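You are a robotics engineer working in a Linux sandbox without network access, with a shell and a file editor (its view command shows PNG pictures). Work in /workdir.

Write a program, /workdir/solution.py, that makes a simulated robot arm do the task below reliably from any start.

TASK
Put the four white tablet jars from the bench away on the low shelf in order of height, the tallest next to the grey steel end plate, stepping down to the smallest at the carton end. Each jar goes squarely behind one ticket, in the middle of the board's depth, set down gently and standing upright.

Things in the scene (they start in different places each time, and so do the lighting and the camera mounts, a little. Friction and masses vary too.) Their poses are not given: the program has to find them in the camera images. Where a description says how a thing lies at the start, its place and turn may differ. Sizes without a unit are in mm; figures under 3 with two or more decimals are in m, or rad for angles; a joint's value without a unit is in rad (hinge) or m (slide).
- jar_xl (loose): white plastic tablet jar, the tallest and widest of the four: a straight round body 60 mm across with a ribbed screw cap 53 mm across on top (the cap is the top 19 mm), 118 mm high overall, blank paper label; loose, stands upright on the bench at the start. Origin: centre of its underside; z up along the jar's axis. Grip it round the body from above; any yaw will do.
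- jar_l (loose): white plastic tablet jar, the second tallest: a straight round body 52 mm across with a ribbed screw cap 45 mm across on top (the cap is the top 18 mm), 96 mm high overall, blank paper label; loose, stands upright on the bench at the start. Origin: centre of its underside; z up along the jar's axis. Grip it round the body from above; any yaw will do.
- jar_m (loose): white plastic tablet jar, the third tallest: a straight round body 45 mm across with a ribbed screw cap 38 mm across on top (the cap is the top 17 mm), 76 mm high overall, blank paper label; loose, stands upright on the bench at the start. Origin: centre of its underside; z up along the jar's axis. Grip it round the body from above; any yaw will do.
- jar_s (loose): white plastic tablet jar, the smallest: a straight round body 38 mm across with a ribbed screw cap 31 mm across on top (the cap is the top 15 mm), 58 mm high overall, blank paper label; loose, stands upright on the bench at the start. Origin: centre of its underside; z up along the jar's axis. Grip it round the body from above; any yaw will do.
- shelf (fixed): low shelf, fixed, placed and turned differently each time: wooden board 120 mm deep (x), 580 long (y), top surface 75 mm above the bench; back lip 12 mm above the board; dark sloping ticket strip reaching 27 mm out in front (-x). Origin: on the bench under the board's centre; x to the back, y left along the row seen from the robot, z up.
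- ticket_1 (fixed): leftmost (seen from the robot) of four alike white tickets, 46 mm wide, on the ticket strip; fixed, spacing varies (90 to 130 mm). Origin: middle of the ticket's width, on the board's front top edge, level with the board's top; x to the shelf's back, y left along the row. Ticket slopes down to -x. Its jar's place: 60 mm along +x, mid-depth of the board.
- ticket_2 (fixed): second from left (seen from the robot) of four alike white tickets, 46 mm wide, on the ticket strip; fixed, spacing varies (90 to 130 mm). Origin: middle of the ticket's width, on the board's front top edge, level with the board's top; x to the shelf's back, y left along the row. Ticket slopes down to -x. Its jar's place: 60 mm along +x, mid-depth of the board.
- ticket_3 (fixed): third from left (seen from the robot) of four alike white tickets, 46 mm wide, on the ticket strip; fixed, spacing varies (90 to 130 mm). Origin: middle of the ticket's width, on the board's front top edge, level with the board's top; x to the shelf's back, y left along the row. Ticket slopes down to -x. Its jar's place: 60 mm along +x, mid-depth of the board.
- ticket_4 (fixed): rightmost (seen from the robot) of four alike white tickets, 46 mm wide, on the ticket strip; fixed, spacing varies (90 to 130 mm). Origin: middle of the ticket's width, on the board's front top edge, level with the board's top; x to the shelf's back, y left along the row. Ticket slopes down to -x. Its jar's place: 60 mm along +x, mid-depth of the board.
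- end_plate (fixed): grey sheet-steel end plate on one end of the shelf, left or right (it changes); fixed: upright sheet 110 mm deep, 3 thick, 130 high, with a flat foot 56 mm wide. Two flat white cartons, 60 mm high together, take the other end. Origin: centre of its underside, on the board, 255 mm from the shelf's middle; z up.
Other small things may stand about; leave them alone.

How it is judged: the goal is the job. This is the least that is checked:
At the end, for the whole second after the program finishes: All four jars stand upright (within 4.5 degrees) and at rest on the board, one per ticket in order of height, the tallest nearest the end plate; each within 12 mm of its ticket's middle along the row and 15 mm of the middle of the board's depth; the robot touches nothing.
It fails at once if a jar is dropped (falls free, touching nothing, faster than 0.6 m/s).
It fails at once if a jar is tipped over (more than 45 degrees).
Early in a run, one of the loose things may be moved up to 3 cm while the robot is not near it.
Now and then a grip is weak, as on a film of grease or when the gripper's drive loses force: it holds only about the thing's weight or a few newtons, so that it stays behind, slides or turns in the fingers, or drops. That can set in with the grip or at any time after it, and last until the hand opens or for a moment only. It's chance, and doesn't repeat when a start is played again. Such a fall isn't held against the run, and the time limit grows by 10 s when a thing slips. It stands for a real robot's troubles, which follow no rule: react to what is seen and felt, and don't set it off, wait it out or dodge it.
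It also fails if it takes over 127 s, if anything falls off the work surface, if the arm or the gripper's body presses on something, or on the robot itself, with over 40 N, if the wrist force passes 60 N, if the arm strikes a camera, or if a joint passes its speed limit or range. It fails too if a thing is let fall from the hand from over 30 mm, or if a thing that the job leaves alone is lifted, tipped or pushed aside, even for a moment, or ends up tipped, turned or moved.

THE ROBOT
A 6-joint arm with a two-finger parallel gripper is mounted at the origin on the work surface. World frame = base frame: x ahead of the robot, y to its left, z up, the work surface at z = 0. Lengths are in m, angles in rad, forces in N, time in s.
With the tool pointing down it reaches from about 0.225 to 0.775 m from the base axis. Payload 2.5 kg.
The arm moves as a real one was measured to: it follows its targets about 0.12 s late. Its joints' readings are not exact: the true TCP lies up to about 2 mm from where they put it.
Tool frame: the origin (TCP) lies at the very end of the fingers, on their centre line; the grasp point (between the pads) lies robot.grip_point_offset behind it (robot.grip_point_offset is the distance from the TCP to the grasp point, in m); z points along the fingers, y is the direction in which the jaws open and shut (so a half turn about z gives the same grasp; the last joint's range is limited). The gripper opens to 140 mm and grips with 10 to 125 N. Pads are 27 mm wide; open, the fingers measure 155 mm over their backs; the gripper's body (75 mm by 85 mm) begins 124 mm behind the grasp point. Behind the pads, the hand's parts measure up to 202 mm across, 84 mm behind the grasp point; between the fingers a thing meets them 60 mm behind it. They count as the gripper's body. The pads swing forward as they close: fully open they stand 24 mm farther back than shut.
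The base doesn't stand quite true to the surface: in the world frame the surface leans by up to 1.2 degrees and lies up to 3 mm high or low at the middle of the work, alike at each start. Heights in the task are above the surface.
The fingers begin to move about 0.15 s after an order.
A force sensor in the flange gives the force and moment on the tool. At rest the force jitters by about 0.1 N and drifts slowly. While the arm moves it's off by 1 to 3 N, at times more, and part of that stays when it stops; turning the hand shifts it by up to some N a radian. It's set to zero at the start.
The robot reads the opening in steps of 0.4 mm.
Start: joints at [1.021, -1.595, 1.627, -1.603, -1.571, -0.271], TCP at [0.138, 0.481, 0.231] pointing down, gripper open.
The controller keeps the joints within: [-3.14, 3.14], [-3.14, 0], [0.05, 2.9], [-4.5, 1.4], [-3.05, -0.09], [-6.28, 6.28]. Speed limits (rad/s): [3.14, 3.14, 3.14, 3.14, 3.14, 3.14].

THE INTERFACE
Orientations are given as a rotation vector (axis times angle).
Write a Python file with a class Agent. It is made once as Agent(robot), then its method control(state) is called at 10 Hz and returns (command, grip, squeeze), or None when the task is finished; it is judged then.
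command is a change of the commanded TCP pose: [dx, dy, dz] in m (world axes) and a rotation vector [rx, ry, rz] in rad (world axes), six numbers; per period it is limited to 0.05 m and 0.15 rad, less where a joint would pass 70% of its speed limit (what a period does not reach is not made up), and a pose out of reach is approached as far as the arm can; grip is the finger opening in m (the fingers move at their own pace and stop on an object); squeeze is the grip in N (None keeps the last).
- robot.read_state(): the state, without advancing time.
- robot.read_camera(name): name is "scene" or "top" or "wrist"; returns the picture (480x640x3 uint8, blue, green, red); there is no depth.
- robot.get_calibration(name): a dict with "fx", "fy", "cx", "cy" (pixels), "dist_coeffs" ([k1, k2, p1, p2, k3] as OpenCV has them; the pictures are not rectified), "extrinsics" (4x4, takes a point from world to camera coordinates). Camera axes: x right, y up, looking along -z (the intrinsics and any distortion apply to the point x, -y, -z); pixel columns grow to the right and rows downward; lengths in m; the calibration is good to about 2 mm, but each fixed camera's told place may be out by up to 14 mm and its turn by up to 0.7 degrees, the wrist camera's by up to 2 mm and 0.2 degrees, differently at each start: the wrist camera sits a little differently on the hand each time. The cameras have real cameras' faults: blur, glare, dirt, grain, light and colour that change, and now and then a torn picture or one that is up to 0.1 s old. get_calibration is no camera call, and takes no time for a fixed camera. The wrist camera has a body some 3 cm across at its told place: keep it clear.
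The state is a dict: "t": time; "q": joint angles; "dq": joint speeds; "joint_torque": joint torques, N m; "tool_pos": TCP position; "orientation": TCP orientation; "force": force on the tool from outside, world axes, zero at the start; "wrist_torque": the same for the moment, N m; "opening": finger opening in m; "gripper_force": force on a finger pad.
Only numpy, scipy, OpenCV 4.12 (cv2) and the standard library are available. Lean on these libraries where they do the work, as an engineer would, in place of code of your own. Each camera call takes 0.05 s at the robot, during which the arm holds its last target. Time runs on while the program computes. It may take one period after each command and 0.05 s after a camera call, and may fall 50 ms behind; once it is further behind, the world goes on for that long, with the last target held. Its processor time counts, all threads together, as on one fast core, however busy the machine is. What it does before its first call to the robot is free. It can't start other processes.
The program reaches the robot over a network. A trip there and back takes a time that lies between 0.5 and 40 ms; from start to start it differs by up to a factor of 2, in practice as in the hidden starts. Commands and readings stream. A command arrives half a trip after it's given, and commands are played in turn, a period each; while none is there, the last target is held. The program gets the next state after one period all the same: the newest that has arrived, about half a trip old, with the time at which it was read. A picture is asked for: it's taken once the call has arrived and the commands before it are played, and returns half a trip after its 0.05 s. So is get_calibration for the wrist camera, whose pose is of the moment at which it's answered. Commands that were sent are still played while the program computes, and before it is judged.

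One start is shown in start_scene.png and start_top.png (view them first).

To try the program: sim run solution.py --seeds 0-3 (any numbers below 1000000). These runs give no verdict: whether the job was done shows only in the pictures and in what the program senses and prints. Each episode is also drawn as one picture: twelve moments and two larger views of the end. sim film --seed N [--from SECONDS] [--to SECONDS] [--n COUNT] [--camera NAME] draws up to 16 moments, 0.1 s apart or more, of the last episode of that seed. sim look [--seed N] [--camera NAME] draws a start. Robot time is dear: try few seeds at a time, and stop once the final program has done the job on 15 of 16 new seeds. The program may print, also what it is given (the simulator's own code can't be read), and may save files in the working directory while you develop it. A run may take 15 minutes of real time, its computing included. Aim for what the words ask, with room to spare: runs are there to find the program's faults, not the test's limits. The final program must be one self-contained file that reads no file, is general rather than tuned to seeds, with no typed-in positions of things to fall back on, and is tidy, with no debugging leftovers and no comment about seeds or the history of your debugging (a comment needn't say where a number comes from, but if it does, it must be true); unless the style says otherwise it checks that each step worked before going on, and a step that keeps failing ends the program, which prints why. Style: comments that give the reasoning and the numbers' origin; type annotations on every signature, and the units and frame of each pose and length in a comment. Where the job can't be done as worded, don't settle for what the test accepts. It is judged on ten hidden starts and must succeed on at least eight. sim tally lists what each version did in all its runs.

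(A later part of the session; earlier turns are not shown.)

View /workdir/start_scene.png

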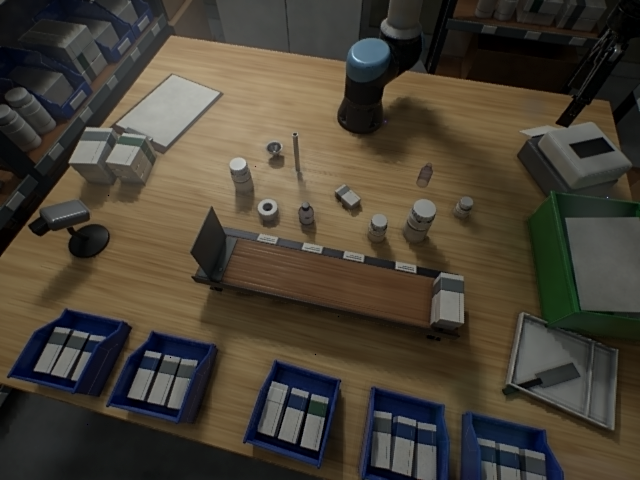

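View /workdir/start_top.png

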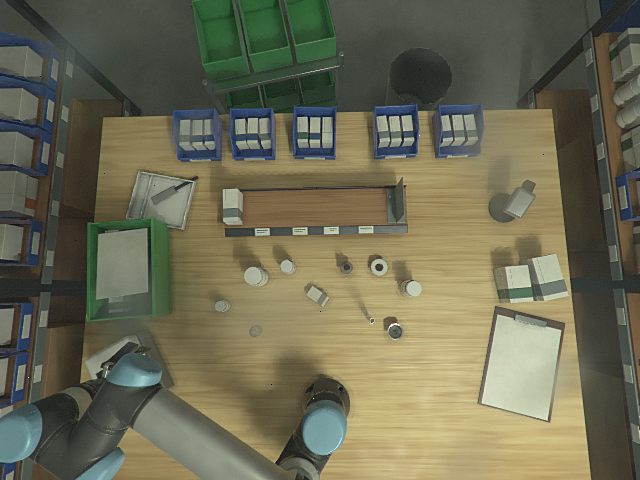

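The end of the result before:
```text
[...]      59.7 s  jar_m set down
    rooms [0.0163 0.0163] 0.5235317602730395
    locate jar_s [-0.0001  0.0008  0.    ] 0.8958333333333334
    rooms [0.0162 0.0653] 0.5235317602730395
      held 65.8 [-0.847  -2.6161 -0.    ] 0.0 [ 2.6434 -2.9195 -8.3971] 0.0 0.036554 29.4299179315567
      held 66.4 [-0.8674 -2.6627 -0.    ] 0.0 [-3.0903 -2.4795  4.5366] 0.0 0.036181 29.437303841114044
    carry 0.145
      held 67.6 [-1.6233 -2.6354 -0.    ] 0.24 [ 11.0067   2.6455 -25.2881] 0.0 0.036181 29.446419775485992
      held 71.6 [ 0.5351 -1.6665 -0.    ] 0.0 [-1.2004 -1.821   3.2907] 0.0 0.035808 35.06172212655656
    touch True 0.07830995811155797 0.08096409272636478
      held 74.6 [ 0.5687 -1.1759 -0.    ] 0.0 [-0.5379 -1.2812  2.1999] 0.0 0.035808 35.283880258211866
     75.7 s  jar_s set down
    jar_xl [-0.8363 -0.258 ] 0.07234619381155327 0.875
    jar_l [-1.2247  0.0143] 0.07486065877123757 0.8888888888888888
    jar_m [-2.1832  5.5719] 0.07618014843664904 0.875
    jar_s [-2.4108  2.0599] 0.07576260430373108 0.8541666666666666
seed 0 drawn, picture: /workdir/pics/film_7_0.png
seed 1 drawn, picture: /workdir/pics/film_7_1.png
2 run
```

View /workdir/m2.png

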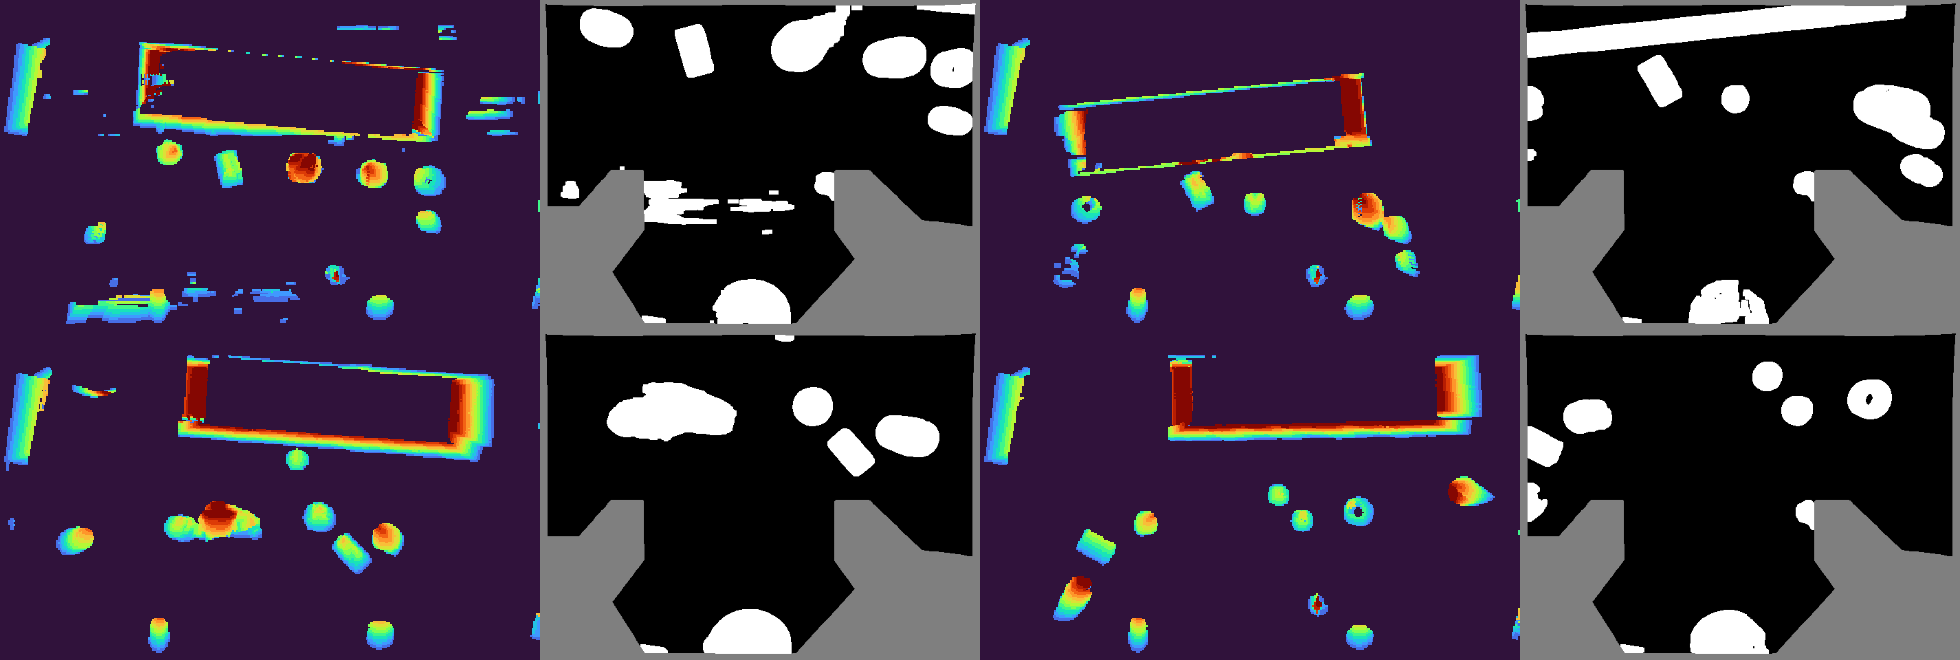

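```bash
cd /workdir; cat > held.py <<'E'
import pickle,sys,cv2,numpy as np
rows=[]
for k in sys.argv[1:]:
    ev=pickle.load(open(f'data/r_{k}.pkl','rb')); I=[]
    for e in ev:
        if e[0]=='st': st=e
        if e[0]=='im' and st[3]<0.01:
            im=e[1][160:480,150:450].copy(); cv2.putText(im,f"{st[1]['t']:.1f}",(5,20),0,.6,(0,255,0),2); I.append(cv2.resize(im,None,fx=.64,fy=.64,interpolation=cv2.INTER_AREA))
    while len(I)%10: I.append(I[0]*0)
    rows+=[np.hstack(I[i:i+10]) for i in range(0,len(I),10)]
cv2.imwrite('m.png',np.vstack(rows))
E
python3 held.py 109720 170275
python3 - <<'E'
import pickle,numpy as np
np.set_printoptions(precision=2,suppress=True)
ev=pickle.load(open('/workdir/data/r_170275.pkl','rb'))
for e in ev:
    if e[0]=='st' and (48.3<e[1]['t']<50.5 or 23.5<e[1]['t']<26.5 or 56<e[1]['t']<59.5 or 67<e[1]['t']<72):
        s=e[1];print(f"{s['t']:.2f} z {s['tool_pos'][2]*1000:.1f} cmd {e[2][2]*1000:.1f} op {s['opening']*1000:.1f} gf {s['gripper_force']:.1f}",s['force'])
E
```

View /workdir/m.png

View /workdir/pics/film_7_1.png

```text
23.57 z 136.3 cmd 135.7 op 58.9 gf 30.5 [-4.72  5.28 -1.58]
23.68 z 135.7 cmd 135.1 op 58.9 gf 30.5 [-4.9   5.04 -1.57]
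23.77 z 135.1 cmd 134.5 op 58.9 gf 30.5 [-4.7   5.09 -1.59]
23.88 z 134.5 cmd 133.9 op 58.9 gf 30.5 [-4.63  5.04 -1.62]
23.98 z 133.9 cmd 133.3 op 58.9 gf 30.5 [-4.43  5.13 -1.87]
24.07 z 133.3 cmd 132.7 op 58.9 gf 30.5 [-5.01  4.86 -2.05]
24.18 z 132.7 cmd 132.1 op 58.9 gf 30.5 [-5.11  5.   -1.15]
24.27 z 132.1 cmd 131.5 op 58.9 gf 30.5 [-4.98  5.01 -1.24]
24.38 z 131.5 cmd 130.9 op 58.9 gf 30.5 [-5.03  5.19 -1.64]
24.48 z 130.9 cmd 130.3 op 58.9 gf 30.5 [-5.1   4.93 -1.98]
24.57 z 130.3 cmd 129.7 op 58.9 gf 30.5 [-5.    4.97 -1.9 ]
24.68 z 129.7 cmd 129.1 op 58.9 gf 30.5 [-4.78  5.27 -1.93]
24.77 z 129.1 cmd 128.5 op 58.9 gf 30.5 [-4.56  5.15 -1.68]
24.88 z 128.5 cmd 127.9 op 58.9 gf 30.5 [-4.92  4.83 -1.57]
24.98 z 127.9 cmd 127.3 op 58.9 gf 30.5 [-4.76  4.87 -2.16]
25.07 z 127.3 cmd 126.7 op 58.9 gf 30.5 [-4.47  4.97 -1.57]
25.18 z 126.7 cmd 126.1 op 58.9 gf 30.5 [-4.28  5.17 -1.29]
25.27 z 126.1 cmd 125.5 op 58.9 gf 30.5 [-4.64  5.22 -1.26]
25.38 z 125.6 cmd 124.9 op 58.9 gf 30.8 [-5.84  5.38  2.33]
25.48 z 125.6 cmd 125.6 op 58.9 gf 31.0 [-5.97  5.55  4.93]
25.57 z 125.7 cmd 125.6 op 58.9 gf 30.8 [-4.55  5.06  0.86]
25.76 z 125.7 cmd 125.6 op 58.9 gf 30.7 [-4.31  4.94  0.51]
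25.86 z 125.6 cmd 125.6 op 64.9 gf 0.0 [-4.85  5.24  0.15]
25.96 z 125.6 cmd 125.6 op 76.1 gf 0.0 [-4.64  5.23  0.1 ]
26.06 z 126.1 cmd 131.7 op 76.1 gf 0.0 [-3.86  4.85 -0.75]
26.16 z 130.9 cmd 147.3 op 76.1 gf 0.0 [-5.36  4.88 -1.65]
26.26 z 143.6 cmd 168.7 op 76.1 gf 0.0 [-4.31  4.63 -1.46]
26.36 z 162.7 cmd 191.9 op 76.1 gf 0.0 [-5.01  4.95 -1.22]
26.46 z 184.8 cmd 213.3 op 76.1 gf 0.0 [-4.93  5.69 -0.4 ]
48.38 z 41.0 cmd 28.3 op 61.2 gf 0.0 [-1.22  0.08  0.04]
48.48 z 31.3 cmd 20.7 op 61.2 gf 0.0 [-1.33 -0.7   0.38]
48.58 z 23.3 cmd 15.0 op 61.2 gf 0.0 [-1.08 -0.73  0.45]
48.68 z 17.1 cmd 11.5 op 61.2 gf 0.0 [-1.09 -0.8  -0.46]
48.78 z 13.0 cmd 10.2 op 61.2 gf 0.0 [-0.69 -0.42 -0.07]
48.88 z 10.9 cmd 10.2 op 61.2 gf 0.0 [-0.9  -0.46  0.71]
48.98 z 10.3 cmd 10.2 op 61.2 gf 0.0 [-0.85 -0.77  0.78]
49.08 z 10.2 cmd 10.2 op 61.2 gf 0.0 [-1.03 -0.91  1.21]
49.18 z 10.2 cmd 10.2 op 55.2 gf 0.0 [-1.03 -0.88  0.89]
49.28 z 10.4 cmd 10.2 op 44.0 gf 29.6 [-0.79 -0.83  3.92]
49.38 z 10.5 cmd 10.2 op 44.0 gf 29.6 [-0.62 -0.7   3.85]
49.48 z 10.4 cmd 10.2 op 44.4 gf 16.2 [-0.85 -0.96  0.54]
49.67 z 10.6 cmd 14.1 op 44.8 gf 8.4 [-1.3  -0.93 -0.81]
49.77 z 13.4 cmd 21.3 op 44.8 gf 8.4 [-0.63 -1.02 -1.03]
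49.88 z 19.0 cmd 25.2 op 44.8 gf 8.4 [-1.19 -0.74 -0.34]
49.98 z 23.5 cmd 25.2 op 44.8 gf 8.4 [-1.63 -0.32 -0.17]
50.08 z 24.9 cmd 25.2 op 44.8 gf 8.4 [-1.34 -0.38 -0.61]
50.26 z 25.6 cmd 30.9 op 44.8 gf 8.4 [-1.13 -0.31 -1.21]
50.36 z 30.2 cmd 45.8 op 44.8 gf 8.4 [-1.31 -0.92 -1.79]
50.46 z 42.3 cmd 66.9 op 44.8 gf 8.4 [-2.22 -0.54 -1.41]
56.02 z 97.6 cmd 96.9 op 44.8 gf 8.4 [ 0.87  1.32 -0.2 ]
56.12 z 97.0 cmd 96.3 op 44.8 gf 8.4 [ 1.19  1.74 -0.22]
56.23 z 96.4 cmd 95.7 op 44.8 gf 8.4 [1.18 1.63 0.13]
56.33 z 95.8 cmd 95.1 op 44.8 gf 8.4 [ 0.91  1.57 -0.02]
56.42 z 95.2 cmd 94.5 op 44.8 gf 8.4 [ 1.13  1.37 -0.24]
56.52 z 94.6 cmd 93.9 op 44.8 gf 8.4 [ 1.08  1.21 -0.72]
56.62 z 94.0 cmd 93.3 op 44.8 gf 8.4 [ 1.38  1.03 -0.58]
56.73 z 93.4 cmd 92.7 op 44.8 gf 8.4 [ 1.48  1.23 -0.64]
56.83 z 92.8 cmd 92.1 op 44.8 gf 8.4 [ 1.23  1.27 -0.39]
56.92 z 92.2 cmd 91.5 op 44.8 gf 8.5 [0.81 1.35 0.21]
57.02 z 91.6 cmd 90.9 op 44.8 gf 8.5 [ 0.88  1.23 -0.43]
57.12 z 91.0 cmd 90.3 op 44.8 gf 8.5 [ 1.02  1.16 -0.28]
57.23 z 90.4 cmd 89.7 op 44.8 gf 8.5 [ 1.01  1.71 -0.74]
57.33 z 89.8 cmd 89.1 op 44.8 gf 8.5 [ 1.25  1.74 -0.63]
57.42 z 89.2 cmd 88.5 op 44.8 gf 8.5 [ 1.29  1.66 -0.24]
57.52 z 88.6 cmd 87.9 op 44.8 gf 8.5 [ 0.99  1.94 -0.24]
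57.62 z 88.0 cmd 87.3 op 44.8 gf 8.5 [1.17 1.88 0.06]
57.73 z 87.4 cmd 86.7 op 44.8 gf 8.5 [1.83 1.77 0.03]
57.83 z 86.9 cmd 86.1 op 44.8 gf 8.6 [1.12 1.65 2.04]
57.92 z 86.4 cmd 85.5 op 44.8 gf 8.8 [0.84 1.94 1.88]
58.02 z 85.8 cmd 84.9 op 44.8 gf 8.9 [0.32 1.59 1.92]
58.12 z 85.2 cmd 84.3 op 44.8 gf 9.0 [0.55 1.38 2.  ]
58.23 z 84.6 cmd 83.7 op 44.8 gf 9.1 [0.55 1.62 1.41]
58.33 z 84.0 cmd 83.1 op 44.8 gf 9.3 [0.8  1.85 1.4 ]
58.42 z 83.4 cmd 82.5 op 44.8 gf 9.4 [0.6  1.29 1.52]
58.52 z 82.8 cmd 82.5 op 44.8 gf 9.5 [0.56 1.47 1.23]
58.71 z 82.6 cmd 82.5 op 44.8 gf 8.5 [0.68 1.36 1.22]
58.81 z 82.5 cmd 82.5 op 50.7 gf 0.0 [1.08 1.22 0.4 ]
58.91 z 82.5 cmd 82.5 op 60.8 gf 0.0 [1.17 1.43 0.28]
59.01 z 83.0 cmd 89.1 op 61.2 gf 0.0 [ 1.19  1.32 -0.96]
59.11 z 88.3 cmd 106.3 op 61.2 gf 0.0 [ 0.84  0.22 -1.67]
59.21 z 102.3 cmd 130.8 op 61.2 gf 0.0 [ 1.2   1.49 -1.43]
59.31 z 124.0 cmd 158.8 op 61.2 gf 0.0 [ 1.82  1.71 -0.73]
59.41 z 150.3 cmd 186.7 op 61.2 gf 0.0 [ 1.   -0.28  0.17]
67.08 z 107.5 cmd 136.4 op 36.2 gf 29.4 [-4.23 -0.24  0.97]
67.18 z 129.1 cmd 151.3 op 36.2 gf 29.4 [-3.51  0.99  0.45]
67.28 z 145.4 cmd 157.0 op 36.2 gf 29.4 [-4.56  0.38  1.51]
67.38 z 154.0 cmd 157.0 op 36.2 gf 29.4 [-4.06  0.22  0.24]
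67.48 z 156.4 cmd 157.0 op 36.2 gf 29.4 [-4.17 -0.04 -0.24]
67.58 z 156.9 cmd 157.0 op 36.2 gf 29.4 [-4.27 -0.06 -0.27]
67.77 z 156.9 cmd 157.0 op 36.2 gf 29.4 [-4.38  0.11 -0.45]
67.87 z 156.9 cmd 157.0 op 36.2 gf 29.4 [-3.97 -0.77  0.28]
67.97 z 156.9 cmd 157.0 op 36.2 gf 29.4 [-4.71 -0.99 -0.09]
68.07 z 156.9 cmd 157.0 op 36.2 gf 29.4 [-4.1  -0.71  0.89]
68.17 z 157.0 cmd 157.0 op 36.2 gf 29.4 [-3.56 -0.67  0.43]
68.27 z 157.0 cmd 157.0 op 36.2 gf 29.4 [-4.58  0.13 -0.22]
68.37 z 157.0 cmd 157.0 op 36.2 gf 29.4 [-4.26  0.79 -0.24]
68.47 z 157.0 cmd 157.0 op 36.2 gf 29.4 [-4.24  0.7  -0.95]
68.57 z 157.0 cmd 157.0 op 36.2 gf 29.4 [-4.97  0.45  0.49]
68.67 z 157.0 cmd 157.0 op 36.2 gf 29.4 [-5.18 -0.06 -0.02]
68.77 z 157.0 cmd 157.0 op 36.2 gf 29.4 [-5.68  0.85  1.31]
68.87 z 157.0 cmd 157.0 op 36.2 gf 29.4 [-6.29  1.13  0.64]
68.97 z 157.0 cmd 157.0 op 36.2 gf 29.4 [-5.17  1.41 -0.06]
69.07 z 157.0 cmd 157.0 op 36.2 gf 29.4 [-5.04  0.69 -0.67]
69.17 z 157.0 cmd 157.0 op 36.2 gf 29.5 [-4.67  1.87 -0.58]
69.27 z 157.0 cmd 157.0 op 37.7 gf 3.0 [-5.42  2.3  -0.57]
69.37 z 157.1 cmd 157.0 op 35.8 gf 35.0 [-6.43  1.75  0.05]
69.47 z 157.1 cmd 157.0 op 35.8 gf 35.0 [-6.25  2.13 -0.35]
69.57 z 157.1 cmd 157.0 op 35.8 gf 35.0 [-5.59  2.49 -0.24]
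69.67 z 157.1 cmd 157.0 op 35.8 gf 35.0 [-5.34  3.82  0.38]
69.77 z 157.1 cmd 157.0 op 35.8 gf 35.0 [-5.78  5.78 -0.04]
69.87 z 157.1 cmd 157.0 op 35.8 gf 35.0 [-4.98  4.54 -1.31]
69.97 z 157.1 cmd 157.0 op 35.8 gf 35.0 [-5.73  5.39  1.05]
70.07 z 157.0 cmd 157.0 op 35.8 gf 35.1 [-5.22  3.79 -0.02]
70.17 z 157.0 cmd 157.0 op 35.8 gf 35.1 [-5.77  4.42 -0.84]
70.27 z 157.0 cmd 157.0 op 35.8 gf 35.1 [-5.56  4.76 -0.66]
70.37 z 157.0 cmd 157.0 op 35.8 gf 35.1 [-5.92  4.98  0.76]
70.47 z 156.9 cmd 157.0 op 35.8 gf 35.1 [-4.76  5.52 -0.04]
70.57 z 157.0 cmd 157.0 op 35.8 gf 35.1 [-5.16  4.4   0.14]
70.67 z 157.1 cmd 157.0 op 35.8 gf 35.1 [-6.63  5.13  0.11]
70.77 z 157.3 cmd 157.0 op 35.8 gf 35.1 [-5.24  5.07  0.03]
70.87 z 157.4 cmd 157.0 op 35.8 gf 35.1 [-4.57  4.61 -0.55]
70.97 z 157.4 cmd 157.0 op 35.8 gf 35.1 [-6.13  3.75 -0.04]
71.07 z 157.4 cmd 157.0 op 35.8 gf 35.1 [-5.05  4.25  0.17]
71.17 z 157.2 cmd 157.0 op 35.8 gf 35.1 [-4.78  3.05 -0.16]
71.27 z 157.0 cmd 157.0 op 35.8 gf 35.1 [-4.73  4.7  -0.43]
71.37 z 156.8 cmd 157.0 op 35.8 gf 35.1 [-4.44  4.59  0.11]
71.47 z 156.8 cmd 157.0 op 35.8 gf 35.1 [-4.79  4.79 -0.06]
71.57 z 156.9 cmd 157.0 op 35.8 gf 35.1 [-5.    4.89 -0.55]
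71.76 z 156.8 cmd 155.0 op 35.8 gf 35.1 [-4.8   4.73  0.19]
71.86 z 155.2 cmd 149.7 op 35.8 gf 35.1 [-4.57  4.73  0.51]
71.96 z 150.9 cmd 142.0 op 35.8 gf 35.1 [-4.6   4.97  0.34]
```

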